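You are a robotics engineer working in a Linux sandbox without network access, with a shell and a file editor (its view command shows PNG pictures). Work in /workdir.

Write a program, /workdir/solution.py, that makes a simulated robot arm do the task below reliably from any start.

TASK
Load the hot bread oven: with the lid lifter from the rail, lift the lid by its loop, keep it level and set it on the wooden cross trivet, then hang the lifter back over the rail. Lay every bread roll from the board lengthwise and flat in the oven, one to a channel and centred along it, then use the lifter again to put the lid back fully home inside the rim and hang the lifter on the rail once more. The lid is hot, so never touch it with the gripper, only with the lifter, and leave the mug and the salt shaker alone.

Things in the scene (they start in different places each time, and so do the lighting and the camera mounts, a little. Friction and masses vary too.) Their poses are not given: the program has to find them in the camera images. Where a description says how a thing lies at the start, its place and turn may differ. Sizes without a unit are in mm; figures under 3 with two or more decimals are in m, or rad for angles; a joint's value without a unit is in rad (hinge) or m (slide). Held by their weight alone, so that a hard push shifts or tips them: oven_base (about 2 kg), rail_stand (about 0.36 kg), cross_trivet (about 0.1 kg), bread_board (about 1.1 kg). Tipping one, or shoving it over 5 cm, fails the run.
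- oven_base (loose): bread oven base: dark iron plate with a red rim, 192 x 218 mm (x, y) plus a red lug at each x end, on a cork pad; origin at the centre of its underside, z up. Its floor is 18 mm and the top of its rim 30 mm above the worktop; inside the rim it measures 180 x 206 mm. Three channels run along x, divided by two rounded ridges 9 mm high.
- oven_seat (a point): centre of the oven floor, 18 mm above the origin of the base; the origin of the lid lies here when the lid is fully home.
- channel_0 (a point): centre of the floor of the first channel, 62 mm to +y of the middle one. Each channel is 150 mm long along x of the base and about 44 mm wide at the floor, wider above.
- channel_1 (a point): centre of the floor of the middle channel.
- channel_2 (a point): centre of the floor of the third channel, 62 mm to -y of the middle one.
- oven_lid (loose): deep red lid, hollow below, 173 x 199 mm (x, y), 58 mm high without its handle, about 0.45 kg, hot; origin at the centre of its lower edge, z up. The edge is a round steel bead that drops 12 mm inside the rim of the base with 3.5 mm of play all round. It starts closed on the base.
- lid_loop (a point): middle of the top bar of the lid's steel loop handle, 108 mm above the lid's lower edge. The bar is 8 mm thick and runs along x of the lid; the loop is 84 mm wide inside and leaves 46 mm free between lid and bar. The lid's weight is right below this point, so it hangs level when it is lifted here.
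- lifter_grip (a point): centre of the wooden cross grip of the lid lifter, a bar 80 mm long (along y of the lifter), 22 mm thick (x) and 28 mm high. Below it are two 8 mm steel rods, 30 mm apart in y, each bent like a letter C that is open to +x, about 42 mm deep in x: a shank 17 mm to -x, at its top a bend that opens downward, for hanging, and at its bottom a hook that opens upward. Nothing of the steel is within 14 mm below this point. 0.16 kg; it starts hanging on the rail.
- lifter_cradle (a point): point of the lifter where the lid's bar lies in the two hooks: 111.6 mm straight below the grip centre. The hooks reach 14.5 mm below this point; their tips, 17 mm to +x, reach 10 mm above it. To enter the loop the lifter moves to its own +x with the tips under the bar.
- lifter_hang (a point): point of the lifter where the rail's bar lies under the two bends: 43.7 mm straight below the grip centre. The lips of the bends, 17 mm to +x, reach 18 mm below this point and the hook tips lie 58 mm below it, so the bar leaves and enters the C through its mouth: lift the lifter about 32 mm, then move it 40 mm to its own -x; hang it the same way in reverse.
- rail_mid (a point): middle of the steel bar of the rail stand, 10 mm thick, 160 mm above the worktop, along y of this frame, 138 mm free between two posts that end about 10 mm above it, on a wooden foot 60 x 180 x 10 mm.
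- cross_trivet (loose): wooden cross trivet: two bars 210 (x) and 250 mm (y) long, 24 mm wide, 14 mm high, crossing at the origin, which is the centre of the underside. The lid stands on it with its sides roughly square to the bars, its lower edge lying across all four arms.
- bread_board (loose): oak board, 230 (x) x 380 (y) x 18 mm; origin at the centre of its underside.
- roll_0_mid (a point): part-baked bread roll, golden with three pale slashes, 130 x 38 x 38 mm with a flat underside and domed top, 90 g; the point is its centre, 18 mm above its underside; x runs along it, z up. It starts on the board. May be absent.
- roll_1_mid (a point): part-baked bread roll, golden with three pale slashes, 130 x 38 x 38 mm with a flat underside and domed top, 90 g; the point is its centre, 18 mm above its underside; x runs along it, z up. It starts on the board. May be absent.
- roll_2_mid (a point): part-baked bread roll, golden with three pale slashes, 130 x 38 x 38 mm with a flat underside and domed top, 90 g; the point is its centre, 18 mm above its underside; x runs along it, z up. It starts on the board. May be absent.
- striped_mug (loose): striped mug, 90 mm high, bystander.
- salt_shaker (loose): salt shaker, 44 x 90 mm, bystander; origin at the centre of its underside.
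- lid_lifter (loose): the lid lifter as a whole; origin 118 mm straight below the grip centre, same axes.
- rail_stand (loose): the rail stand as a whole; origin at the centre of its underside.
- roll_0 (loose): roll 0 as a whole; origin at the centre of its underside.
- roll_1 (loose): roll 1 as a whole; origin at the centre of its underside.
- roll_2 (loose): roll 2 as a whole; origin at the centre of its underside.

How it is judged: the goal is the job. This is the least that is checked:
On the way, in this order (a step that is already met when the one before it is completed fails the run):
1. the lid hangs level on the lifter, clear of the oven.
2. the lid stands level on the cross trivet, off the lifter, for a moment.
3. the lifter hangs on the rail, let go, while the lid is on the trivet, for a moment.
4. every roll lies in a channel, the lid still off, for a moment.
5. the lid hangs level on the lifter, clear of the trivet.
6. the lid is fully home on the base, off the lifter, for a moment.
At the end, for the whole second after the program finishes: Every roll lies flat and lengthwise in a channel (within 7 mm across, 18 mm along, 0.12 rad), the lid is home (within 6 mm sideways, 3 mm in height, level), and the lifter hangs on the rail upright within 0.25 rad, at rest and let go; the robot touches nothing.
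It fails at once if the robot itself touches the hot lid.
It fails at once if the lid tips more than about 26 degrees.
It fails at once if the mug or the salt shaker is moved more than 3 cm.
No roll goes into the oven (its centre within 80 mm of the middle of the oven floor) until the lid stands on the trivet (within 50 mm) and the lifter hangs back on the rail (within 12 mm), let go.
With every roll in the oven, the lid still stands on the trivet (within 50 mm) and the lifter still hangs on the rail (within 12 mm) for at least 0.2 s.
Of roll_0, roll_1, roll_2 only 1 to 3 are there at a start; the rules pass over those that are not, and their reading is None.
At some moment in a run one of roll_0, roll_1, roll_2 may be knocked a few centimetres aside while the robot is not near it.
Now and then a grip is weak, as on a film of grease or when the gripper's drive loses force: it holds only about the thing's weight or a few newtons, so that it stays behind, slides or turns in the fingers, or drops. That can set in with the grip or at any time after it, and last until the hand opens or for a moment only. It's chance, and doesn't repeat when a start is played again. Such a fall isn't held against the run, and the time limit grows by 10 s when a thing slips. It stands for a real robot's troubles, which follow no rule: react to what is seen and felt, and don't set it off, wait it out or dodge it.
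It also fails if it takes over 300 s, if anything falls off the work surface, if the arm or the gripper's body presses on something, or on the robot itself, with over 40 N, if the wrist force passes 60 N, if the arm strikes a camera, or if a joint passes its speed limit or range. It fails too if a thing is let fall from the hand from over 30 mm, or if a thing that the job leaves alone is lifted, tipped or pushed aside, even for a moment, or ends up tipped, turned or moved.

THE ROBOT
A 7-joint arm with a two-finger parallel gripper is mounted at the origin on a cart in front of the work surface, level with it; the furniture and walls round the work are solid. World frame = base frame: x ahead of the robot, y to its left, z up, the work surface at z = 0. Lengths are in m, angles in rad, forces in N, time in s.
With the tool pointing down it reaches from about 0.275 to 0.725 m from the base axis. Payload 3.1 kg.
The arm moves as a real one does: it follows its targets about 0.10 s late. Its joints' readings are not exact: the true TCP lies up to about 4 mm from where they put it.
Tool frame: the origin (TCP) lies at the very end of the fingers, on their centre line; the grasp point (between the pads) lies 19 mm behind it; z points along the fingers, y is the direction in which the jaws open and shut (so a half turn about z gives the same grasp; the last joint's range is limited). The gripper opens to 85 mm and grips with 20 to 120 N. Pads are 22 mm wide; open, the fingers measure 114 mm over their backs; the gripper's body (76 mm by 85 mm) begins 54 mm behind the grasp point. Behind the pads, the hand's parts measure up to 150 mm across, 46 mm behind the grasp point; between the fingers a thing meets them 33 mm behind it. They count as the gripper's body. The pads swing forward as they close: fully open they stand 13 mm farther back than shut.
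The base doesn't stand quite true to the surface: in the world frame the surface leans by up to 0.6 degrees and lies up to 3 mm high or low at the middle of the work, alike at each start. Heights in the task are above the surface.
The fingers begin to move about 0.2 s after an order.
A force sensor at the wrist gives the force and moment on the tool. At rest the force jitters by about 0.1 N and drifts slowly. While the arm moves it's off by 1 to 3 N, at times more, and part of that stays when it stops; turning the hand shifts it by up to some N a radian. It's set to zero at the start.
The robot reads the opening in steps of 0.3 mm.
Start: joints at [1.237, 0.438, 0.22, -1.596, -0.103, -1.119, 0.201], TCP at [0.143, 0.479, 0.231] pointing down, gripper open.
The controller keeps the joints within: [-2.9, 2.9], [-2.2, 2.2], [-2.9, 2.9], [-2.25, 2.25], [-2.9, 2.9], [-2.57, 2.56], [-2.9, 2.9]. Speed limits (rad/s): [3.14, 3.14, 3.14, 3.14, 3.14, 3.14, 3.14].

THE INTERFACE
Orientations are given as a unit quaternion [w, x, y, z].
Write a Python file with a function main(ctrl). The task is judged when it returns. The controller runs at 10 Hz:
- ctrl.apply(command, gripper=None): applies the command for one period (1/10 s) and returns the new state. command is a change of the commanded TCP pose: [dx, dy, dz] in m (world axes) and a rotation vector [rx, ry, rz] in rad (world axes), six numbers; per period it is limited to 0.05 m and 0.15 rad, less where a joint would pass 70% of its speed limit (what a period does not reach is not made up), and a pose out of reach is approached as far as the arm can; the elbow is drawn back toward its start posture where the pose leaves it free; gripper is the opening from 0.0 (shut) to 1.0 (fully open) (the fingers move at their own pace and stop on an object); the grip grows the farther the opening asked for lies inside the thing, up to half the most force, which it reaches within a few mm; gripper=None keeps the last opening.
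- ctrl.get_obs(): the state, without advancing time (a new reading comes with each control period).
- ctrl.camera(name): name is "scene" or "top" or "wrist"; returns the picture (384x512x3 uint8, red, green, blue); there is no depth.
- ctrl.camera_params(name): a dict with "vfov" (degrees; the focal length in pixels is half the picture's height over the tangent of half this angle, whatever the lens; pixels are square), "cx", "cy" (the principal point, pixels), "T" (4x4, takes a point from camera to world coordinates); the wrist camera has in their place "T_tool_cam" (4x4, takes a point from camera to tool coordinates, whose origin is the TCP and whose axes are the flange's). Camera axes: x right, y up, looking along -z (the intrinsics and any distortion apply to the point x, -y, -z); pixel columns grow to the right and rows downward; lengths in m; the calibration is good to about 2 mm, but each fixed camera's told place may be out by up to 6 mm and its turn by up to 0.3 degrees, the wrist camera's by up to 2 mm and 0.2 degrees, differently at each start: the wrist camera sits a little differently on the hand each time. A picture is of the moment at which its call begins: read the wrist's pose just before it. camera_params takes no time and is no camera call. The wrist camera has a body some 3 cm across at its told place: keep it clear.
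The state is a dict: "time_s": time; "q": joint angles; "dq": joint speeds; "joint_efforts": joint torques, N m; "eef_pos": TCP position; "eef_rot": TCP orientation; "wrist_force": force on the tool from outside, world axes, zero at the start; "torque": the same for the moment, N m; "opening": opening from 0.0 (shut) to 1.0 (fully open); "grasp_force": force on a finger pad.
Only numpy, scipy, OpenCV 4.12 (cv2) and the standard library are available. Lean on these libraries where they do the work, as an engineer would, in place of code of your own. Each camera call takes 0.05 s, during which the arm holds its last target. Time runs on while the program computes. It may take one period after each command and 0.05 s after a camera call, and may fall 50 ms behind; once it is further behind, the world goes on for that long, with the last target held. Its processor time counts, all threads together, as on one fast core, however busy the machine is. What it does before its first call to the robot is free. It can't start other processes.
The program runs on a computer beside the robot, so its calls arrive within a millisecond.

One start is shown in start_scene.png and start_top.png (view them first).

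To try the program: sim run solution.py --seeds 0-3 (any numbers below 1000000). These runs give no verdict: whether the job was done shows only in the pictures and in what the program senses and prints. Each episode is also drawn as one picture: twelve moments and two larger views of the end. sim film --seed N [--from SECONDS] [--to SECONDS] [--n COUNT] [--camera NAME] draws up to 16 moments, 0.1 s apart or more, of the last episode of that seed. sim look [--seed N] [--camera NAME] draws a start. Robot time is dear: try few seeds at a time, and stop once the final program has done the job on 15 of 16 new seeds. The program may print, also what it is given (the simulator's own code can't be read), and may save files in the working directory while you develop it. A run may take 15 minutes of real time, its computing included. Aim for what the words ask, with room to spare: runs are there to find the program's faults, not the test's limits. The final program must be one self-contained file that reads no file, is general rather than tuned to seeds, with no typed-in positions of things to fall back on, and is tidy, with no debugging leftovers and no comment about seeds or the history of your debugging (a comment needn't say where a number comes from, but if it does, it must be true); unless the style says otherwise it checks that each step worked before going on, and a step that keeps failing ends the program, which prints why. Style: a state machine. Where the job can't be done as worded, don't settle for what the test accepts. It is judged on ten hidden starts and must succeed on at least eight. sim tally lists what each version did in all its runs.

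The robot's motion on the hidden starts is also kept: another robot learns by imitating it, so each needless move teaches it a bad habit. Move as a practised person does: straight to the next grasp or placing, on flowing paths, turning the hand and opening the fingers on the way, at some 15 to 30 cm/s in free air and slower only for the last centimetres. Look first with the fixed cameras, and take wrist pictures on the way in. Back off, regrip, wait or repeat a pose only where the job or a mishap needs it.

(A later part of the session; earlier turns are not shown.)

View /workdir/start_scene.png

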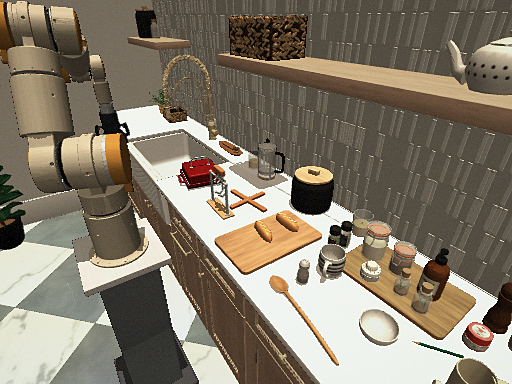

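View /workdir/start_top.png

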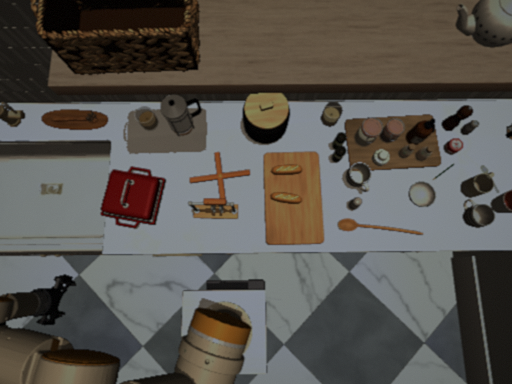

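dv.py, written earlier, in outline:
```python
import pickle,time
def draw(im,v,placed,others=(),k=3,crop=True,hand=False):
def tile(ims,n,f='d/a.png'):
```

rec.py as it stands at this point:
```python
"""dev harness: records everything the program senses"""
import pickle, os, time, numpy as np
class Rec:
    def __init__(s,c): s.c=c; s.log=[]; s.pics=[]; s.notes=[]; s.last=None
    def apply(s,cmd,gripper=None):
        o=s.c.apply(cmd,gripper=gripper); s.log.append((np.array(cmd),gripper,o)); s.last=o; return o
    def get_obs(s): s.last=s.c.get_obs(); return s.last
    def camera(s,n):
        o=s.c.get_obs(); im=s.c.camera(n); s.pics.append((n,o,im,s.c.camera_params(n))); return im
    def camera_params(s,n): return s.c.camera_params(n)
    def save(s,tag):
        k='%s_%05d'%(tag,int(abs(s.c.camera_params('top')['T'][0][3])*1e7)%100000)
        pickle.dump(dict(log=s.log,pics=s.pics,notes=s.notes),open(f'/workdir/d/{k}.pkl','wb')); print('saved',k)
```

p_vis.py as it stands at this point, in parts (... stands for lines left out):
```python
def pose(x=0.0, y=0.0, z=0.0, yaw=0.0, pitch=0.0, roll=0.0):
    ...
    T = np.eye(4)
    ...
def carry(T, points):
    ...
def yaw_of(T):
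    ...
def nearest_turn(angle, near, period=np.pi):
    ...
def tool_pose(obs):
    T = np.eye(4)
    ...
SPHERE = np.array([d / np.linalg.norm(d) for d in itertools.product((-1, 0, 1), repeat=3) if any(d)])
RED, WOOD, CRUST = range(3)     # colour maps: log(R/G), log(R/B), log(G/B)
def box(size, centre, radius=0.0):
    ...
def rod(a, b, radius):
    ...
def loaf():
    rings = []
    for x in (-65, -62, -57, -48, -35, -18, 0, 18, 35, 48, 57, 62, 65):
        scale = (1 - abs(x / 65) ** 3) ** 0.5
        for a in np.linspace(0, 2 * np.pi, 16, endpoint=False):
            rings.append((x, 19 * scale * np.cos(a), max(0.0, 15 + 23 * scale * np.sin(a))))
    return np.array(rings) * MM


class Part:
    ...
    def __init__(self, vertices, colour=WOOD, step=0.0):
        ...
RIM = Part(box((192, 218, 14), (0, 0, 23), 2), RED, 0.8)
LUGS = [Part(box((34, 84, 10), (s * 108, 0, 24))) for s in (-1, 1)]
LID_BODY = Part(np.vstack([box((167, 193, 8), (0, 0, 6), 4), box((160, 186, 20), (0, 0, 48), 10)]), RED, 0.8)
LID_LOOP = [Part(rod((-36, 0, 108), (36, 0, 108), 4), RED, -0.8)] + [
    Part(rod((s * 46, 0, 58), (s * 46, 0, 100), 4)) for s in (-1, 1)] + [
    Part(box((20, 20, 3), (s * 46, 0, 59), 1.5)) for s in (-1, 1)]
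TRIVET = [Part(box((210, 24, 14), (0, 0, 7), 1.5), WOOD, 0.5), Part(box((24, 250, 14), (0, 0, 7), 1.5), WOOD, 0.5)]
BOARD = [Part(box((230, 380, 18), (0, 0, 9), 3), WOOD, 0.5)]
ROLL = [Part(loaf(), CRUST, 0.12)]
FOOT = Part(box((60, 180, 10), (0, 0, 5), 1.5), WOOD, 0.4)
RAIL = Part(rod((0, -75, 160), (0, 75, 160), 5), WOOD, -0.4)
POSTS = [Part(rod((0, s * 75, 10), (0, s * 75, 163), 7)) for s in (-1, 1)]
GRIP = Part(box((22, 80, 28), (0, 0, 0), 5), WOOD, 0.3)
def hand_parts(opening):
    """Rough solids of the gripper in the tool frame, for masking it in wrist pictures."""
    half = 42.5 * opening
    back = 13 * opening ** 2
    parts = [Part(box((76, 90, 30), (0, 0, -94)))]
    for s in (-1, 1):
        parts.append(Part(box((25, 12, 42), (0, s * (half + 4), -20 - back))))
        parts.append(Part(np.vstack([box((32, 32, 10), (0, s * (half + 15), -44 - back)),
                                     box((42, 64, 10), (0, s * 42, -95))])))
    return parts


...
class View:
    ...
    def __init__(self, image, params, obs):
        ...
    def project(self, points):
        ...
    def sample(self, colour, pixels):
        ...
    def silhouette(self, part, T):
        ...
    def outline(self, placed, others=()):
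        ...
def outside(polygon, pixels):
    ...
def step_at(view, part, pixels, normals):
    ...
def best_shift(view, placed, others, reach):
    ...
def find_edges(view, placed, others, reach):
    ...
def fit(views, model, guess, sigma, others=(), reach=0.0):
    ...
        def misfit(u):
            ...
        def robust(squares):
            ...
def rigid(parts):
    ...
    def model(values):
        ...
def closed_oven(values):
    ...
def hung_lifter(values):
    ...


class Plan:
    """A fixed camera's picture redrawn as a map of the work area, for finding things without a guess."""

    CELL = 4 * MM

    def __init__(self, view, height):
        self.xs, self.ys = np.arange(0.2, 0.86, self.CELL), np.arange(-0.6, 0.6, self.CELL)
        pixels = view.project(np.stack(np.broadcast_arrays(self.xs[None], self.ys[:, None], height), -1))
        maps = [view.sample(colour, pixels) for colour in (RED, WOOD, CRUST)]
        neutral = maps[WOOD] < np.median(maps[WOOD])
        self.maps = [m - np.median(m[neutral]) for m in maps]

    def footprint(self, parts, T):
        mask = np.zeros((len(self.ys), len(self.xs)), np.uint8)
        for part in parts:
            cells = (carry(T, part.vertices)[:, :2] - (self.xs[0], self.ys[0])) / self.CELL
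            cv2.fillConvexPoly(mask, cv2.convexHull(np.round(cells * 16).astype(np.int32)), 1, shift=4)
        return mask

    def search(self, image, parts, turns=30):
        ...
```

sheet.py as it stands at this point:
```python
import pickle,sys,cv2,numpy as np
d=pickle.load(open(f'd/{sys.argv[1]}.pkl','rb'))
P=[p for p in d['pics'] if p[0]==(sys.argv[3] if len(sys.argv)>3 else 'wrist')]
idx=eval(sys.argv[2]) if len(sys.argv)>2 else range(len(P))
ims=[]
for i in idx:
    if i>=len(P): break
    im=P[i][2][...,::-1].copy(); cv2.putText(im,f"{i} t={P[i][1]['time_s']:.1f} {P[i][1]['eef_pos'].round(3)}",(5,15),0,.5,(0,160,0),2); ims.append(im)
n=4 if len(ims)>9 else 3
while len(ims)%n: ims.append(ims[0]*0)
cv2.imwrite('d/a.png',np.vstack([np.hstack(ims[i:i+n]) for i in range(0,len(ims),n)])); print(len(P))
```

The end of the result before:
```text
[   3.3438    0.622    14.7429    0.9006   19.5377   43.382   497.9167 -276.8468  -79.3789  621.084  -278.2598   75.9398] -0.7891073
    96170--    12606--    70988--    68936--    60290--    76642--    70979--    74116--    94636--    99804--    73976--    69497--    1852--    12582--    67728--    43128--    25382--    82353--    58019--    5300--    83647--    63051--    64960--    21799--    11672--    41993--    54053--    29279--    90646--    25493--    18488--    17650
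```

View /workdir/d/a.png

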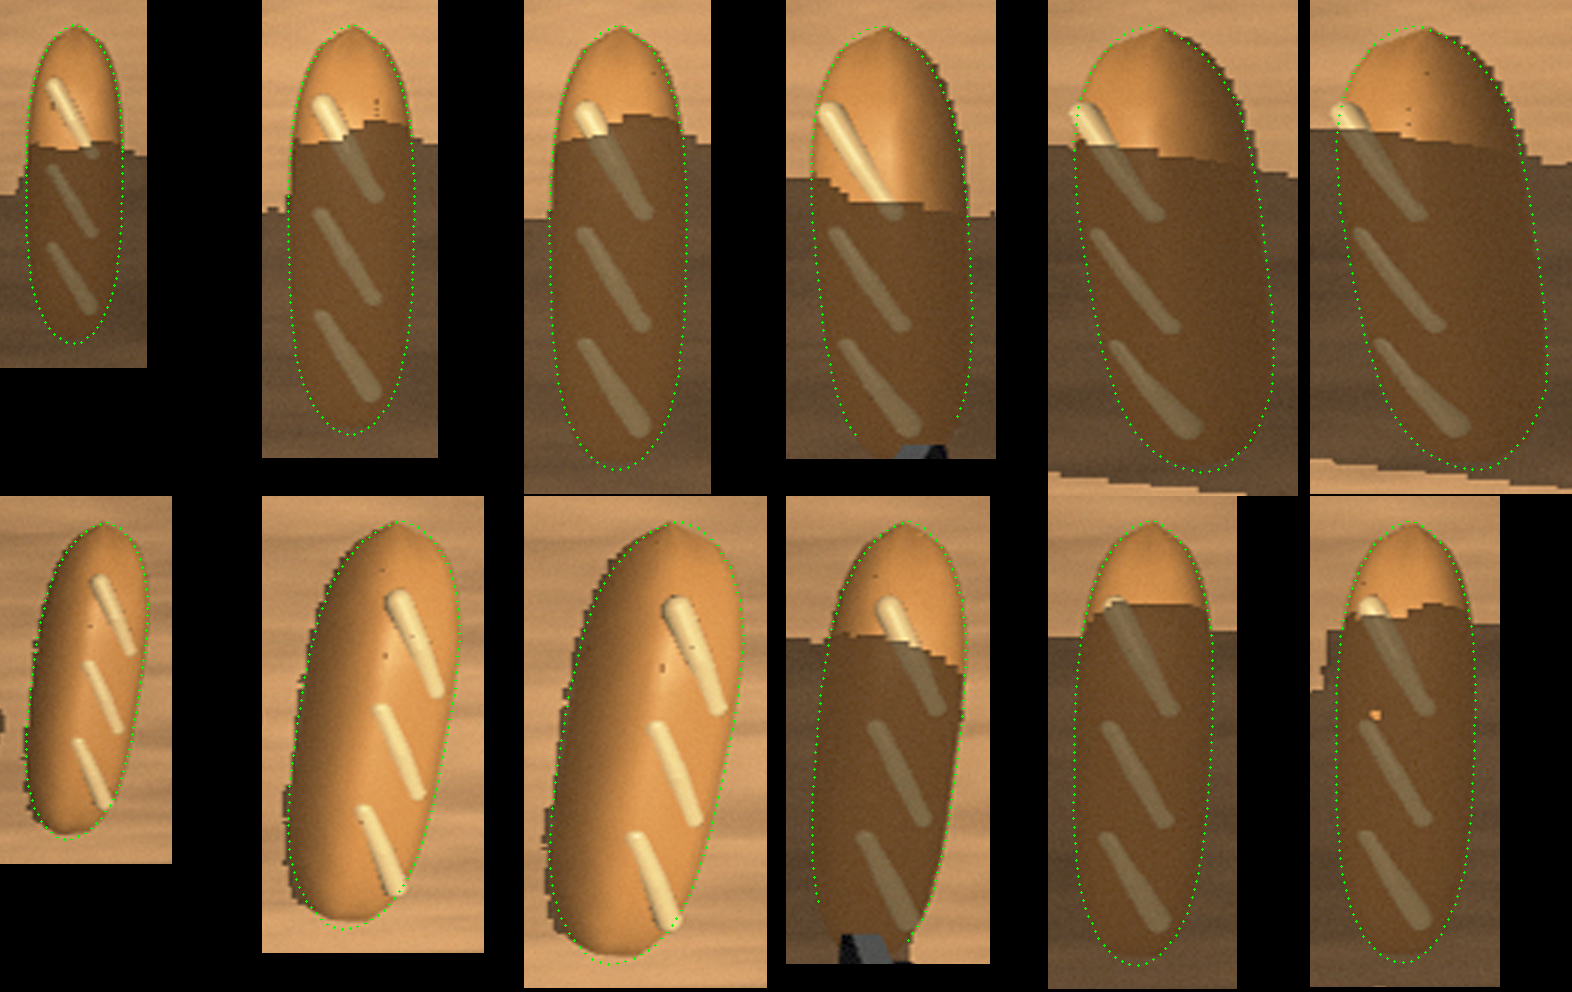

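```bash
cd /workdir; cat > t4.py <<'E'
from dv import *
import glob
ims=[]
for f in sorted(glob.glob('d/s[0-9]*.pkl')):
    d=pickle.load(open(f,'rb'))
    top=View(d['top'],d['top_p'],0); o=survey(top,None); sc=View(d['scene'],d['scene_p'],0)
    r=[v[1] for k,v in o.items() if k.startswith('roll') and v[-1]>.15]
    print(f[2:-4].ljust(7),*[k[0]+str(o[k][1][[0,1,3]].round(2)) for k in('oven','trivet','rail')],o['rail'][1][4:].round(2),round(o['rail'][2],2),'gap%.3f'%(o['trivet'][1][0]-o['rail'][1][0]),[(float(x[0].round(2)),float(np.hypot(*x[:2]).round(2))) for x in r],np.sign(r[0][1]))
    u=sc.project(np.r_[o['rail'][1][:2],.11]).astype(int); ims.append(cv2.resize(d['scene'][u[1]-35:u[1]+30,u[0]-27:u[0]+27,::-1],None,fx=4,fy=4,interpolation=cv2.INTER_CUBIC))
tile(ims,10)
E
python3 t4.py
```

View /workdir/d/a.png

```text
s0      o[ 0.46 -0.3   0.04] t[ 0.59 -0.03 -0.01] r[ 0.45 -0.02 -0.05] [ 0.03 -0.06] 0.91 gap0.133 [(0.47, 0.53)] 1.0
s1      o[ 0.53  0.34 -0.19] t[ 0.63 -0.    0.1 ] r[ 0.47 -0.04  0.09] [-0.02 -0.07] 0.79 gap0.159 [(0.5, 0.57), (0.38, 0.49), (0.62, 0.68)] -1.0
s11672  o[ 0.49 -0.28  0.1 ] t[ 0.62 -0.07  0.14] r[ 0.48 -0.05  0.03] [-0.01 -0.07] 0.8 gap0.139 [(0.51, 0.59)] 1.0
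s12582  o[0.45 0.28 0.04] t[ 0.6  -0.01 -0.07] r[0.44 0.02 0.07] [-0.02 -0.07] 0.83 gap0.160 [(0.63, 0.7), (0.5, 0.57), (0.39, 0.46)] -1.0
s12606  o[ 0.49 -0.24  0.04] t[ 0.57  0.03 -0.01] r[ 0.43  0.03 -0.03] [-0.   -0.06] 0.82 gap0.140 [(0.62, 0.71), (0.5, 0.61), (0.39, 0.51)] 1.0
s17650  o[ 0.5   0.36 -0.14] t[ 0.59 -0.    0.07] r[0.43 0.01 0.1 ] [-0.02  0.02] 0.86 gap0.156 [(0.62, 0.67), (0.38, 0.46)] -1.0
s18488  o[ 0.53 -0.33 -0.04] t[ 0.57 -0.04  0.06] r[ 0.43 -0.01 -0.01] [-0.01 -0.05] 0.8 gap0.136 [(0.66, 0.71), (0.54, 0.61)] 1.0
s1852   o[ 0.42  0.33 -0.19] t[ 0.57 -0.03  0.14] r[ 0.43  0.02 -0.08] [-0.01 -0.07] 0.83 gap0.140 [(0.49, 0.58), (0.39, 0.48)] -1.0
s2      o[0.45 0.31 0.03] t[ 0.62  0.   -0.  ] r[ 0.48 -0.02 -0.1 ] [-0.    0.03] 0.79 gap0.144 [(0.62, 0.68)] -1.0
s21799  o[ 0.55 -0.29 -0.12] t[0.62 0.06 0.1 ] r[0.46 0.03 0.1 ] [-0.01 -0.06] 0.79 gap0.159 [(0.38, 0.49), (0.64, 0.72), (0.5, 0.62)] 1.0
s25382  o[0.48 0.32 0.18] t[0.56 0.01 0.14] r[ 0.42 -0.01  0.11] [0.01 0.04] 0.79 gap0.134 [(0.5, 0.57), (0.63, 0.7)] -1.0
s25493  o[ 0.5  -0.3  -0.08] t[ 0.61  0.   -0.1 ] r[ 0.48 -0.02 -0.06] [0.01 0.03] 0.76 gap0.135 [(0.41, 0.53), (0.52, 0.59)] 1.0
s29279  o[0.52 0.34 0.06] t[0.58 0.03 0.12] r[0.45 0.03 0.01] [ 0.   -0.06] 0.75 gap0.134 [(0.51, 0.57), (0.39, 0.47)] -1.0
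s3      o[ 0.53  0.28 -0.17] t[ 0.6  -0.   -0.02] r[ 0.46 -0.01  0.11] [ 0.   -0.06] 0.81 gap0.137 [(0.52, 0.59), (0.39, 0.46)] -1.0
s4      o[ 0.44 -0.28 -0.09] t[ 0.62 -0.04 -0.02] r[ 0.48 -0.03 -0.03] [-0.01  0.03] 0.82 gap0.140 [(0.59, 0.68)] 1.0
s41993  o[ 0.53 -0.3  -0.09] t[ 0.61 -0.01 -0.04] r[0.47 0.   0.01] [0.01 0.01] 0.75 gap0.137 [(0.55, 0.62), (0.66, 0.71), (0.43, 0.54)] 1.0
s43128  o[ 0.46 -0.28  0.13] t[ 0.61  0.02 -0.02] r[0.46 0.04 0.02] [-0.01  0.07] 0.73 gap0.142 [(0.63, 0.71), (0.67, 0.72)] 1.0
s5      o[ 0.47  0.26 -0.17] t[ 0.61  0.02 -0.03] r[0.48 0.03 0.1 ] [ 0.02 -0.05] 0.85 gap0.135 [(0.39, 0.45), (0.63, 0.68), (0.52, 0.58)] -1.0
s5300   o[ 0.5  -0.29 -0.11] t[ 0.58 -0.04  0.14] r[ 0.43 -0.   -0.02] [ 0.01 -0.06] 0.84 gap0.145 [(0.52, 0.57), (0.41, 0.49), (0.63, 0.67)] 1.0
s54053  o[ 0.46 -0.3   0.08] t[ 0.61 -0.08  0.08] r[ 0.47 -0.08  0.02] [ 0.01 -0.04] 0.79 gap0.139 [(0.5, 0.59), (0.37, 0.47)] 1.0
s58019  o[ 0.45 -0.31 -0.11] t[ 0.62 -0.01  0.05] r[ 0.47 -0.06 -0.01] [ 0.02 -0.05] 0.83 gap0.149 [(0.65, 0.73)] 1.0
s6      o[ 0.45  0.37 -0.05] t[ 0.62 -0.01 -0.  ] r[0.44 0.01 0.08] [-0.01  0.03] 0.84 gap0.180 [(0.52, 0.62), (0.64, 0.69), (0.39, 0.5)] -1.0
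s60290  o[ 0.49  0.35 -0.14] t[0.59 0.04 0.08] r[ 0.46  0.04 -0.04] [-0.01  0.04] 0.77 gap0.138 [(0.62, 0.67), (0.5, 0.56)] -1.0
s63051  o[0.55 0.33 0.03] t[0.6  0.06 0.12] r[0.46 0.06 0.04] [-0.01  0.05] 0.75 gap0.134 [(0.4, 0.47)] -1.0
s64960  o[ 0.47  0.22 -0.12] t[0.62 0.02 0.04] r[ 0.44 -0.01 -0.06] [0.   0.05] 0.79 gap0.180 [(0.51, 0.58), (0.4, 0.48)] -1.0
s67728  o[ 0.49 -0.26  0.08] t[0.6  0.01 0.01] r[0.47 0.02 0.08] [0.01 0.01] 0.8 gap0.137 [(0.49, 0.55), (0.38, 0.49), (0.62, 0.67)] 1.0
s68936  o[ 0.48  0.32 -0.15] t[ 0.6   0.05 -0.03] r[ 0.46  0.06 -0.01] [ 0.01 -0.04] 0.81 gap0.137 [(0.5, 0.56), (0.62, 0.68), (0.39, 0.46)] -1.0
s69497  o[0.47 0.22 0.06] t[ 0.6  -0.03 -0.13] r[ 0.47 -0.03 -0.06] [-0.   -0.04] 0.8 gap0.135 [(0.51, 0.61), (0.39, 0.51)] -1.0
s7      o[ 0.49 -0.31 -0.1 ] t[ 0.61 -0.03 -0.07] r[ 0.47 -0.02  0.12] [-0.02 -0.07] 0.77 gap0.138 [(0.57, 0.66)] 1.0
s70979  o[ 0.5  -0.32 -0.02] t[ 0.58 -0.03  0.14] r[ 0.44 -0.05  0.05] [-0.01 -0.05] 0.77 gap0.135 [(0.52, 0.6)] 1.0
s70988  o[ 0.49 -0.29 -0.03] t[0.59 0.05 0.03] r[ 0.44  0.02 -0.02] [-0.   -0.04] 0.78 gap0.144 [(0.52, 0.6), (0.4, 0.53)] 1.0
s73976  o[ 0.54 -0.26  0.  ] t[ 0.59  0.05 -0.13] r[ 0.46  0.05 -0.02] [0.02 0.02] 0.8 gap0.136 [(0.62, 0.7), (0.38, 0.48), (0.49, 0.6)] 1.0
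s74116  o[0.51 0.3  0.1 ] t[ 0.62 -0.02 -0.13] r[ 0.47 -0.03 -0.06] [0.02 0.03] 0.83 gap0.155 [(0.54, 0.62), (0.43, 0.55), (0.64, 0.69)] -1.0
s76642  o[0.57 0.35 0.  ] t[ 0.58  0.02 -0.09] r[ 0.44  0.   -0.02] [ 0.01 -0.05] 0.81 gap0.138 [(0.49, 0.57), (0.38, 0.46)] -1.0
s82353  o[ 0.55  0.3  -0.05] t[ 0.56  0.03 -0.15] r[0.42 0.03 0.03] [-0.02 -0.03] 0.75 gap0.135 [(0.5, 0.58)] -1.0
s83647  o[0.48 0.27 0.06] t[ 0.58  0.01 -0.04] r[0.44 0.03 0.  ] [-0.01  0.  ] 0.82 gap0.145 [(0.5, 0.58)] -1.0
s90646  o[ 0.55 -0.24 -0.02] t[0.59 0.05 0.1 ] r[0.45 0.01 0.11] [ 0.02 -0.03] 0.82 gap0.134 [(0.39, 0.48), (0.64, 0.72)] 1.0
s94636  o[ 0.57  0.33 -0.06] t[ 0.62  0.06 -0.03] r[ 0.47  0.02 -0.04] [0.01 0.04] 0.71 gap0.145 [(0.61, 0.68), (0.39, 0.5), (0.5, 0.58)] -1.0
s96170  o[ 0.48  0.32 -0.18] t[0.57 0.03 0.03] r[0.44 0.01 0.12] [0.02 0.09] 0.73 gap0.133 [(0.53, 0.61), (0.63, 0.69), (0.4, 0.51)] -1.0
s99804  o[ 0.55 -0.31 -0.06] t[ 0.61 -0.04  0.05] r[ 0.45 -0.01  0.11] [-0.02 -0.05] 0.77 gap0.168 [(0.49, 0.56), (0.62, 0.68), (0.38, 0.46)] 1.0
```

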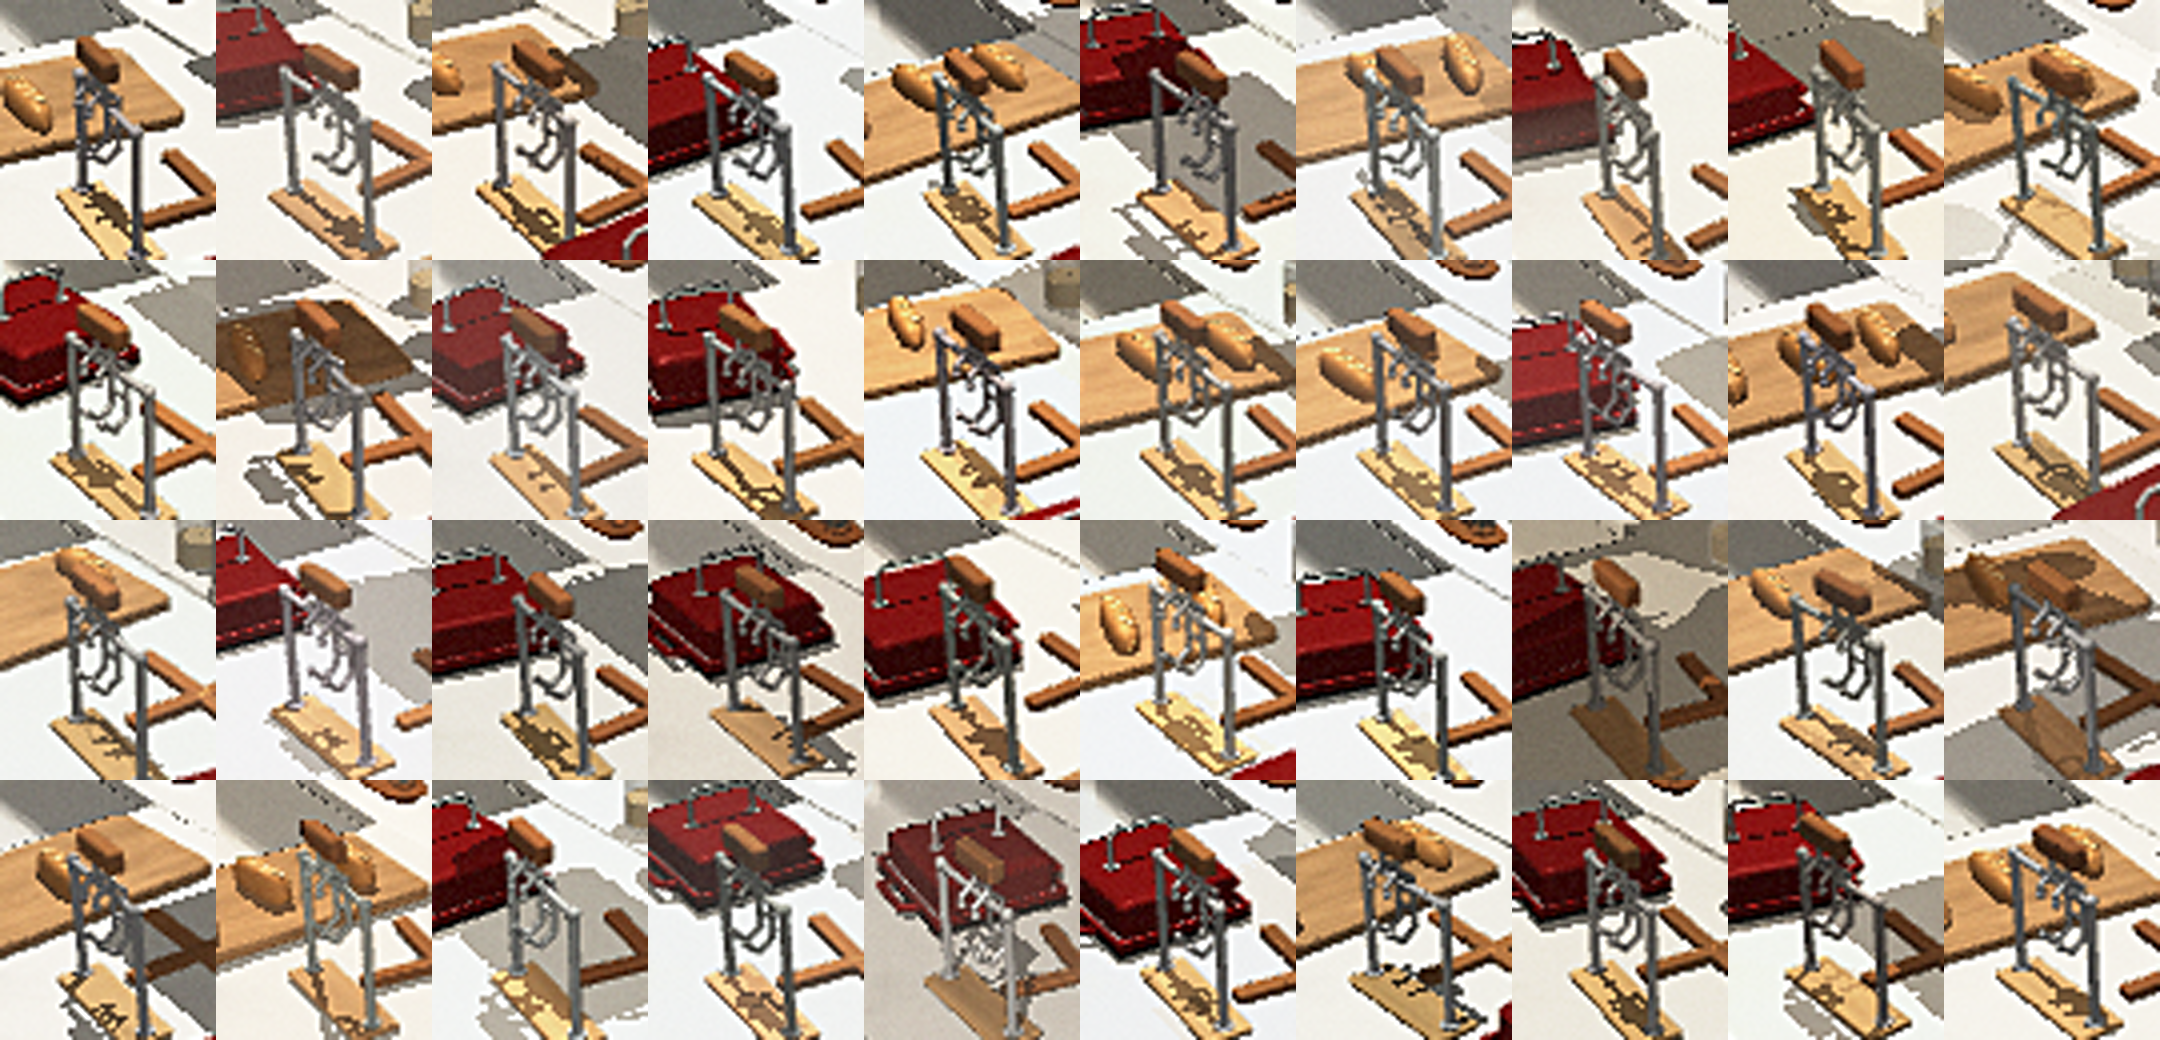

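```bash
cd /workdir; python3 - <<'E'
s=open('p_vis.py').read()
s=s.replace('''        scale = (1 - abs(x / 65) ** 3) ** 0.5
        for a in np.linspace(0, 2 * np.pi, 16, endpoint=False):
            rings.append((x, 19 * scale * np.cos(a), max(0.0, 15 + 23 * scale * np.sin(a))))''','''        scale = (1 - abs(x / 65) ** 3.3) ** 0.6
        for a in np.linspace(0, 2 * np.pi, 16, endpoint=False):
            rings.append((x, 19.5 * scale * np.cos(a), max(0.0, 14 + 27 * scale * np.sin(a))))''')
a=s.index('    parts = [Part(box((76, 90');b=s.index('    return parts')
s=s[:a]+'''    parts = [Part(box((26, 150, 30), (0, 0, -88)))]
    for s in (-1, 1):
        parts.append(Part(box((23, 10, 40), (0, s * (half + 4), -21 - back))))
        parts.append(Part(np.vstack([box((26, 26, 10), (0, s * (half + 13), -44 - back)),
                                     box((38, 56, 10), (0, s * 46, -92))])))
'''+s[b:]
a=s.index('    def __init__(self, view, height):');b=s.index('    def footprint')
s=s[:a]+'''    def __init__(self, view, height, centre=(0.5, 0.0), half=(0.3, 0.6)):
        self.xs, self.ys = (np.arange(c - h, c + h, self.CELL) for c, h in zip(centre, half))
        pixels = view.project(np.stack(np.broadcast_arrays(self.xs[None], self.ys[:, None], height), -1))
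        maps = [view.sample(colour, pixels) for colour in (RED, WOOD, CRUST)]
        neutral = maps[WOOD] < np.median(maps[WOOD])
        self.maps = [m - np.median(m[neutral]) for m in maps]

'''+s[b:]
open('p_vis.py','w').write(s)
E
cat > p_arm.py <<'E'


# ---------------------------------------------------------------- motion

PERIOD = 0.1
FAST, CARRY, NEAR, SLOW = 0.28, 0.22, 0.12, 0.07    # m/s
TURN_RATE = 1.2                                     # rad/s
BLEND = 7               # periods averaged; about one swing of the hanging lid, which this cancels
STROKE = 0.085
FLIP = pose(roll=np.pi)     # the hand frame is the tool frame turned so that z points up the wrist


class Mishap(Exception):
    """A step did not work."""


def as_values(T, near_yaw=0.0):
    roll, pitch, yaw = Rotation.from_matrix(T[:3, :3]).as_euler("xyz")
    return np.r_[T[:3, 3], nearest_turn(yaw, near_yaw, 2 * np.pi), pitch, roll]


def raised(T, dz):
    return pose(z=dz) @ T


def at_height(T, z):
    return raised(T, z - T[2, 3])


class Arm:
    """Leads the hand after a point that runs along straight legs; averaging rounds the corners.

    go() returns when that point arrives, a moment before the hand, so legs flow into each other."""

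    def __init__(self, ctrl):
        self.ctrl = ctrl
        self.obs = ctrl.get_obs()
        self.sent = as_values(self.hand) * (1, 1, 1, 1, 0, 0)
        self.trail = [self.sent.copy()] * BLEND
        self.wanted = self.sent.copy()
        self.trim = np.zeros(6)
        self.opening = None
        self.watch = None

    @property
    def hand(self):
        return tool_pose(self.obs) @ FLIP

    @property
    def lead(self):
        return pose(*self.trail[-1])

    @property
    def gap(self):
        return self.obs["opening"] * STROKE

    def jaws(self, gap):
        self.opening = gap / STROKE

    def look(self, camera="wrist"):
        obs = self.ctrl.get_obs()
        return View(self.ctrl.camera(camera), self.ctrl.camera_params(camera), obs)

    def tick(self, lead=None):
        self.trail = self.trail[1:] + [self.trail[-1] if lead is None else lead]
        previous, self.wanted = self.wanted, np.mean(self.trail, axis=0)
        target = self.wanted + self.trim
        turn = Rotation.from_matrix(pose(*target)[:3, :3] @ pose(*self.sent)[:3, :3].T).as_rotvec()
        self.obs = self.ctrl.apply(np.r_[target[:3] - self.sent[:3], turn], gripper=self.opening)
        self.sent = target
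        # The arm runs one period late; what is left over at low speed is trimmed away.
        pace = np.linalg.norm((self.wanted - previous) * (1, 1, 1, 0.2, 0.2, 0.2)) / PERIOD
        error = previous - as_values(self.hand, previous[3])
        limit = np.repeat((0.008, 0.02), 3)
        self.trim = np.clip(self.trim + 0.25 * error / (1 + (pace / 0.06) ** 2), -limit, limit)
        if self.watch:
            self.watch()

    def go(self, hand, speed):
        start = self.trail[-1]
        leg = as_values(hand, start[3]) - start
        seconds = max(np.linalg.norm(leg[:3]) / speed, np.linalg.norm(leg[3:]) / TURN_RATE)
        count = max(1, round(seconds / PERIOD))
        for i in range(1, count + 1):
            self.tick(start + leg * i / count)

    def wait(self, periods):
        for _ in range(periods):
            self.tick()

    def halt(self):
        self.trail = [self.wanted.copy()] * BLEND

    def close(self, gap):
        """Finish the move, close on a thing and return the width held."""
        self.wait(BLEND - 2)
        self.jaws(gap)
        self.wait(3)
        for _ in range(12):
            before = self.gap
            self.tick()
            if abs(self.gap - before) < 0.5 * MM:
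                break
        return self.gap

    def release(self, gap):
        self.jaws(gap)
        self.wait(2)
E
cat > p_job.py <<'E'


# ---------------------------------------------------------------- the job

HANG, CRADLE, LOOP, SEAT = 0.0437, 0.1116, 0.108, 0.018
UNDER_BAR = 0.025
LEAN = -0.1
inv = np.linalg.inv


class Job:
    def __init__(self, ctrl):
        self.arm = Arm(ctrl)
        self.loaded = False

    def survey(self):
        top = self.arm.look("top")
        plan = Plan(top, 0.02)
        red = np.clip(plan.maps[RED] / 0.4 - 1.5, 0, 1)
        wood = np.clip(plan.maps[CRUST] / 0.25, 0, 1) * (1 - red) * (np.hypot(plan.xs[None], plan.ys[:, None]) < 0.8)
        sigma = (0.01, 0.01, 0.0005, 0.1)
        (x, y, yaw), _ = plan.search(red, [RIM] + LUGS)
        self.oven = fit([top], closed_oven, (x, y, 0, yaw), sigma, reach=0.02)[0]
        found = []
        for parts in (BOARD, TRIVET, [FOOT]):
            (x, y, yaw), _ = plan.search(wood, parts)
            found.append(fit([top], rigid(parts), (x, y, 0, yaw), sigma)[0])
            wood *= 1 - cv2.dilate(plan.footprint(parts, pose(*found[-1])), np.ones((3, 3)))
        self.board, self.trivet, stand = found
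        self.rail = max((fit([top], hung_lifter, np.r_[stand, s, 0], sigma + (0.01, 0.02)) for s in (-0.024, 0, 0.024)), key=lambda f: f[1])[0]
        on = cv2.erode(plan.footprint(BOARD, pose(*self.board)), np.ones((3, 3))) > 0
        crust = np.clip((plan.maps[CRUST] - np.median(plan.maps[CRUST][on])) / 0.15, 0, 1) * on
        self.rolls = []
        for _ in range(3):
            (x, y, yaw), score = plan.search(crust, ROLL)
            values, share, _ = fit([top], rigid(ROLL), (x, y, 0.018, yaw), sigma, reach=0.008)
            if score < 0.15 or share < 0.6:
                break
            self.rolls.append(values)
            crust *= 1 - cv2.dilate(plan.footprint(ROLL, pose(x, y, 0, yaw)), np.ones((3, 3)))
        self.lid = self.oven + (0, 0, SEAT, 0)
        self.channels = [-0.062, 0, 0.062]
        return self.take_lifter

    def hung(self):
        return pose(*self.rail[:4]) @ pose(0, self.rail[4], 0.160 + HANG, np.pi)

    def take_lifter(self):
        arm = self.arm
        hold = pose(yaw=-np.pi / 2, pitch=LEAN) @ pose(z=-0.019)
        arm.jaws(0.06)
        if self.loaded:
            arm.go(at_height(arm.lead, 0.2), FAST)
        arm.go(raised(self.hung() @ hold, 0.10), FAST)
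        self.rail = fit([arm.look()], hung_lifter, self.rail, (0.01, 0.01, 0.003, 0.1, 0.01, 0.03), reach=0.016)[0]
        arm.go(raised(self.hung() @ hold, 0.045), NEAR)
        view = arm.look()
        self.rail = fit([view], hung_lifter, self.rail, (0.005, 0.005, 0.003, 0.05, 0.01, 0.03), reach=0.006)[0]
        if not self.loaded:
            self.trivet = fit([view], rigid(TRIVET), self.trivet, (0.01, 0.01, 0.001, 0.1), reach=0.016)[0]
        arm.go(self.hung() @ hold, 0.09)
        width = arm.close(0.0)
        self.hold = inv(self.hung()) @ arm.hand
        self.hold = hold
        arm.look()
        arm.go(self.hung() @ pose(z=0.034) @ hold, 0.09)
        arm.go(self.hung() @ pose(-0.05, 0, 0.034) @ hold, 0.1)
        return self.hook_lid

    def over(self, lid):
        """The lifter's pose when it carries the lid at this pose."""
        return pose(*lid) @ pose(z=LOOP + CRADLE, yaw=np.pi / 2)

    def see_lid(self, reach):
        if self.loaded:
            self.lid = fit([self.arm.look()], rigid([LID_BODY] + LID_LOOP), self.lid, (0.01, 0.01, 0.002, 0.05), reach=reach)[0]
        else:
            self.oven = fit([self.arm.look()], closed_oven, self.oven, (0.01, 0.01, 0.003, 0.05), reach=reach)[0]
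            self.lid = self.oven + (0, 0, SEAT, 0)

    def hook_lid(self):
        arm = self.arm
        beside = pose(-0.042, 0, -UNDER_BAR)
        height = 0.26 if self.loaded else 0.305
        arm.go(at_height(arm.lead, height), CARRY)
        arm.go(at_height(self.over(self.lid) @ beside @ self.hold, height), FAST)
        self.see_lid(0.016)
        arm.go(raised(self.over(self.lid) @ beside @ self.hold, 0.035), 0.16)
        self.see_lid(0.006)
        arm.go(self.over(self.lid) @ beside @ self.hold, 0.09)
        arm.go(self.over(self.lid) @ pose(z=-UNDER_BAR) @ self.hold, SLOW)
        arm.go(self.over(self.lid) @ pose(z=0.02) @ self.hold, SLOW)
        arm.look()
        arm.go(raised(self.over(self.lid) @ self.hold, 0.09 - self.lid[2]), NEAR)
        arm.look()
        return self.set_lid

    def set_lid(self):
        arm = self.arm
        goal = self.oven + (0, 0, SEAT, 0) if self.loaded else self.trivet + (0, 0, 0.014, 0)
        stand = pose(*self.rail[:4])
        side = np.sign(self.oven[1] - self.rail[1])
        via = np.r_[carry(stand, (0.135, side * 0.19, 0.09)), self.rail[3]]
        arm.go(self.over(via) @ self.hold, CARRY)
        arm.look()
        arm.go(raised(self.over(goal) @ self.hold, 0.09 - goal[2]), CARRY)
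        arm.look()
        arm.go(raised(self.over(goal) @ self.hold, 0.03), 0.09)
        arm.look()
        arm.go(raised(self.over(goal) @ self.hold, 0.0), 0.04)
        arm.look()
        arm.go(raised(self.over(goal) @ self.hold, -UNDER_BAR), 0.05)
        arm.look()
        arm.go(self.over(goal) @ pose(-0.045, 0, -UNDER_BAR) @ self.hold, SLOW)
        arm.look()
        self.lid = goal
        return self.hang_lifter

    def hang_lifter(self):
        arm = self.arm
        height = 0.305 if self.loaded else 0.26
        arm.go(at_height(arm.lead, height), CARRY)
        arm.go(at_height(self.hung() @ pose(-0.05, 0, 0) @ self.hold, height), FAST)
        self.rail[:4] = fit([arm.look()], rigid([FOOT, RAIL] + POSTS), self.rail[:4], (0.005, 0.005, 0.001, 0.05), reach=0.008)[0]
        arm.go(self.hung() @ pose(-0.05, 0, 0.033) @ self.hold, NEAR)
        self.rail[:4] = fit([arm.look()], rigid([FOOT, RAIL] + POSTS), self.rail[:4], (0.005, 0.005, 0.001, 0.05), reach=0.004)[0]
        arm.go(self.hung() @ pose(0, 0, 0.033) @ self.hold, 0.08)
        arm.go(self.hung() @ self.hold, SLOW)
        arm.wait(BLEND - 2)
        arm.release(0.06)
        arm.wait(1)
        arm.go(at_height(arm.lead, 0.27), 0.16)
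        arm.look()
        if self.loaded:
            arm.wait(BLEND)
            arm.look()
            return None
        return self.pick_roll

    def pick_roll(self):
        arm = self.arm
        roll = self.rolls.pop()
        roll[3] = nearest_turn(roll[3], np.pi / 2)
        hold = pose(z=0.011)
        arm.jaws(0.065)
        side = np.sign(roll[1] - self.rail[1])
        via = pose(min(roll[0], 0.55), self.rail[1] + side * 0.17, 0.27, roll[3])
        if abs(arm.lead[1, 3] - self.rail[1]) > 0.12:
            arm.go(pose(arm.lead[0, 3], self.rail[1] - side * 0.17, 0.27, yaw_of(arm.lead)), FAST)
        arm.go(via, FAST)
        arm.go(raised(pose(*roll) @ hold, 0.10), FAST)
        view = arm.look()
        self.board = fit([view], rigid(BOARD), self.board, (0.01, 0.01, 0.005, 0.05), reach=0.016)[0]
        roll[2] = self.board[2] + 0.018
        roll = fit([view], rigid(ROLL), roll, (0.01, 0.01, 0.001, 0.1), reach=0.024)[0]
        arm.go(raised(pose(*roll) @ hold, 0.05), NEAR)
        roll = fit([arm.look()], rigid(ROLL), roll, (0.01, 0.01, 0.001, 0.1), reach=0.008)[0]
        arm.go(pose(*roll) @ hold, 0.1)
        arm.close(0.03)
        arm.look()
        arm.go(raised(pose(*roll) @ hold, 0.06), CARRY)
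        arm.go(via, FAST)
        arm.look()
        y = self.channels.pop()
        slot = lambda: pose(*self.oven) @ pose(0, y, SEAT)
        arm.go(pose(self.oven[0], self.rail[1] - side * 0.15, 0.27, 0.2), FAST)
        arm.go(raised(slot() @ hold, 0.09), FAST)
        self.oven = fit([arm.look()], rigid([RIM] + LUGS), self.oven, (0.005, 0.005, 0.003, 0.05), reach=0.006)[0]
        arm.go(raised(slot() @ hold, 0.04), NEAR)
        self.oven = fit([arm.look()], rigid([RIM] + LUGS), self.oven, (0.005, 0.005, 0.003, 0.05), reach=0.006)[0]
        arm.go(slot() @ hold, SLOW)
        arm.wait(BLEND - 2)
        arm.release(0.048)
        arm.wait(1)
        arm.go(raised(slot() @ hold, 0.09), CARRY)
        arm.look()
        if self.rolls:
            return self.pick_roll
        self.loaded = True
        return self.take_lifter

    def run(self):
        state = self.survey
        while state:
            state = state()


def main(ctrl):
    Job(ctrl).run()
E
cat > build.sh <<'E'
cat p_head.py p_vis.py p_arm.py p_job.py > solution.py
E
cat > dev.py <<'E'
import sys,inspect,traceback; sys.path.insert(0,'/workdir')
import numpy as np
from rec import Rec
import solution as S
def main(c):
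    c=Rec(c); f0=S.fit
    def fit(views,model,guess,*a,**k):
        r=f0(views,model,guess,*a,**k); fr=sys._getframe(1)
        c.notes.append(('fit',c.last['time_s'],len(c.pics)-1,fr.f_code.co_name,fr.f_lineno,np.array(guess),r,[(p.vertices,p.colour,p.step,T) for p,T in model(r[0])])); return r
    S.fit=fit
    g0=S.Arm.go
    def go(s,*a,**k):
        fr=sys._getframe(1); c.notes.append(('go',c.last['time_s'],fr.f_code.co_name,fr.f_lineno,S.as_values(a[0]))); return g0(s,*a,**k)
    S.Arm.go=go
    try: S.main(c)
    except Exception: print(traceback.format_exc())
    c.camera('top');c.camera('scene')
    c.save('r')
E
sh build.sh; sim run dev.py --seeds 0-1
```

```text
seed 0: ran (70.78 s, 0.62 s of it while the program computed)
  peaks (forces smoothed over 0.04 s; joint_speed as a share of its limit): {'wrist_N': 19.53, 'joint_speed': 0.58}
  printed:
    saved r_06963
seed 1: stopped at 18.16 s: the force at the wrist passed 60 N (18.16 s, 0.41 s of it while the program computed)
  peaks (forces smoothed over 0.04 s; joint_speed as a share of its limit): {'wrist_N': 61.78, 'joint_speed': 0.6}
seed 0 drawn, picture: /workdir/pics/film_44_0.png
seed 1 drawn, picture: /workdir/pics/film_44_1.png
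2 run
```

View /workdir/pics/film_44_0.png

View /workdir/pics/film_44_1.png

```bash
cd /workdir; cat > show.py <<'E'
import sys,pickle
from solution import *
from dv import draw,tile
np.set_printoptions(precision=4,suppress=True,linewidth=190)
d=pickle.load(open(f'd/{sys.argv[1]}.pkl','rb')); mode=sys.argv[2]
t0,t1=(float(sys.argv[3]),float(sys.argv[4])) if len(sys.argv)>3 else (0,999)
if 'f' in mode:
    for n in d['notes']:
        if n[0]=='fit' and t0<=n[1]<=t1: print('%5.1f p%d %s:%d'%n[1:5],n[6][0],'d',((n[6][0]-n[5])*1000).round(1),round(n[6][1],2),n[6][2])
if 'l' in mode:
    go=[n for n in d['notes'] if n[0] in('go','say')]
    for cmd,g,o in d['log']:
        while go and go[0][1]<o['time_s']:
            n=go.pop(0)
            if t0<=n[1]<=t1: print('   ->',*n[2:])
        if t0<=o['time_s']<=t1: print('%5.2f'%o['time_s'],(as_values(tool_pose(o)@FLIP)*1000).round(1),o['wrist_force'].round(1),(o['torque']).round(2),'%.1f %.1f'%(o['opening']*85,o['grasp_force']))
if 'p' in mode:
    ims=[]
    for i,(n,o,im,p) in enumerate(d['pics']):
        if not t0<=o['time_s']<=t1: continue
        v=View(im,p,o); im=im[...,::-1].copy()
        for nn in d['notes']:
            if nn[0]=='fit' and nn[2]==i:
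                pl=[(Part(*a[:3]),a[3]) for a in nn[7]]
                for j,pts,_ in v.outline(pl):
                    for u in v.project(carry(pl[j][1],pts)): im[int(round(u[1])),int(round(u[0]))]=(0,255,0)
        if 'h' in mode:
            for pp,T in v.hand: cv2.polylines(im,[v.silhouette(pp,T)[1].astype(np.int32)],True,(255,255,0))
        cv2.putText(im,f"{i} t={o['time_s']:.1f}",(5,15),0,.55,(255,60,0),2); ims.append(im)
    tile(ims,4 if len(ims)>9 else 3)
E
python3 show.py r_06963 f; python3 show.py r_06963 lph 0 21 | cut -c1-150
```

View /workdir/d/a.png

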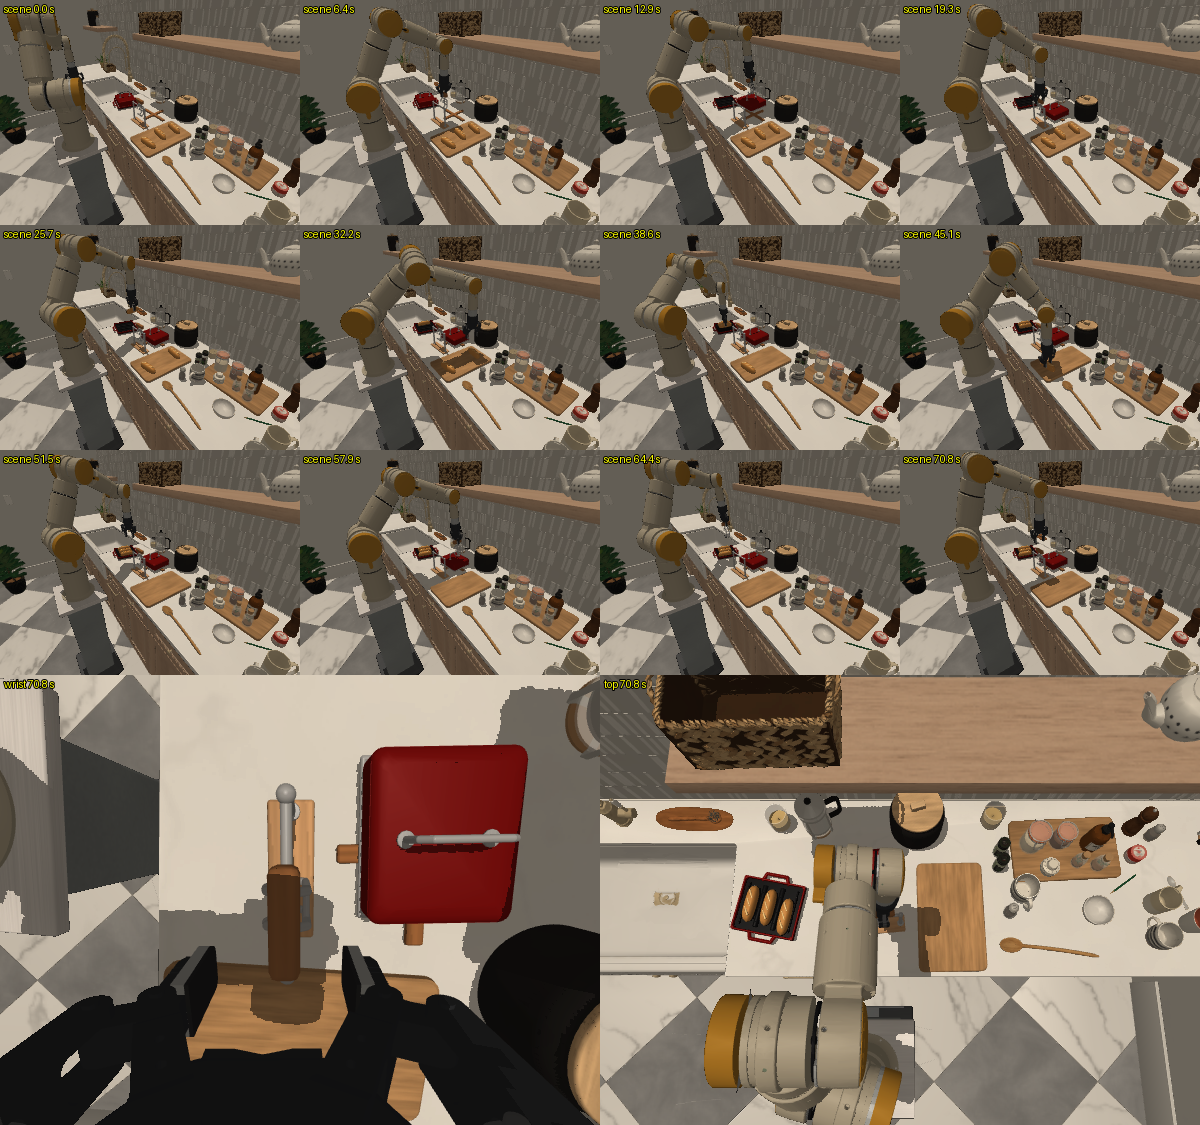

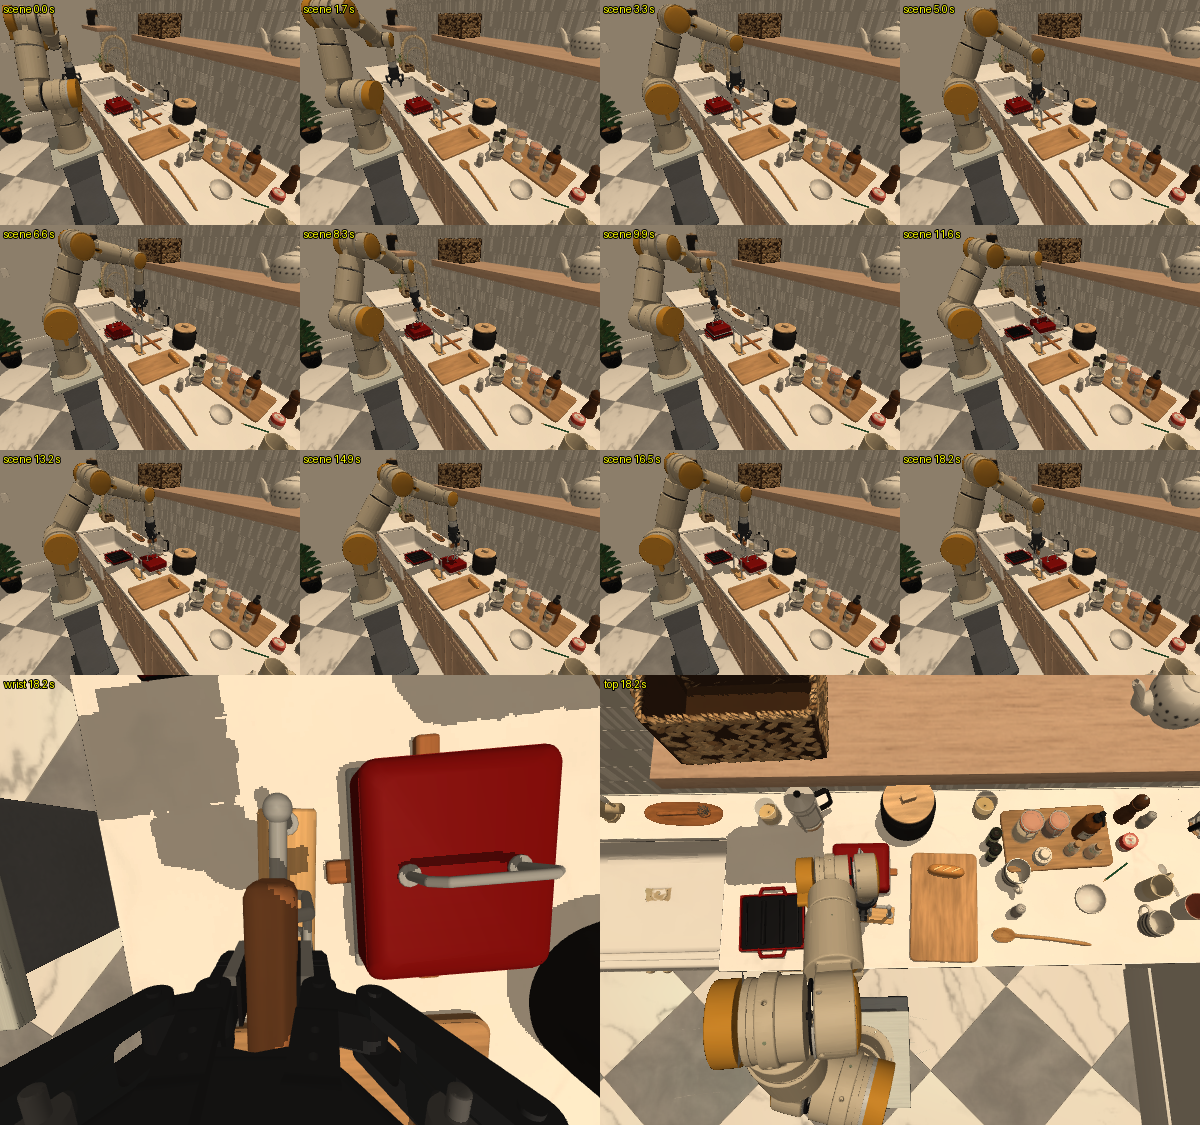

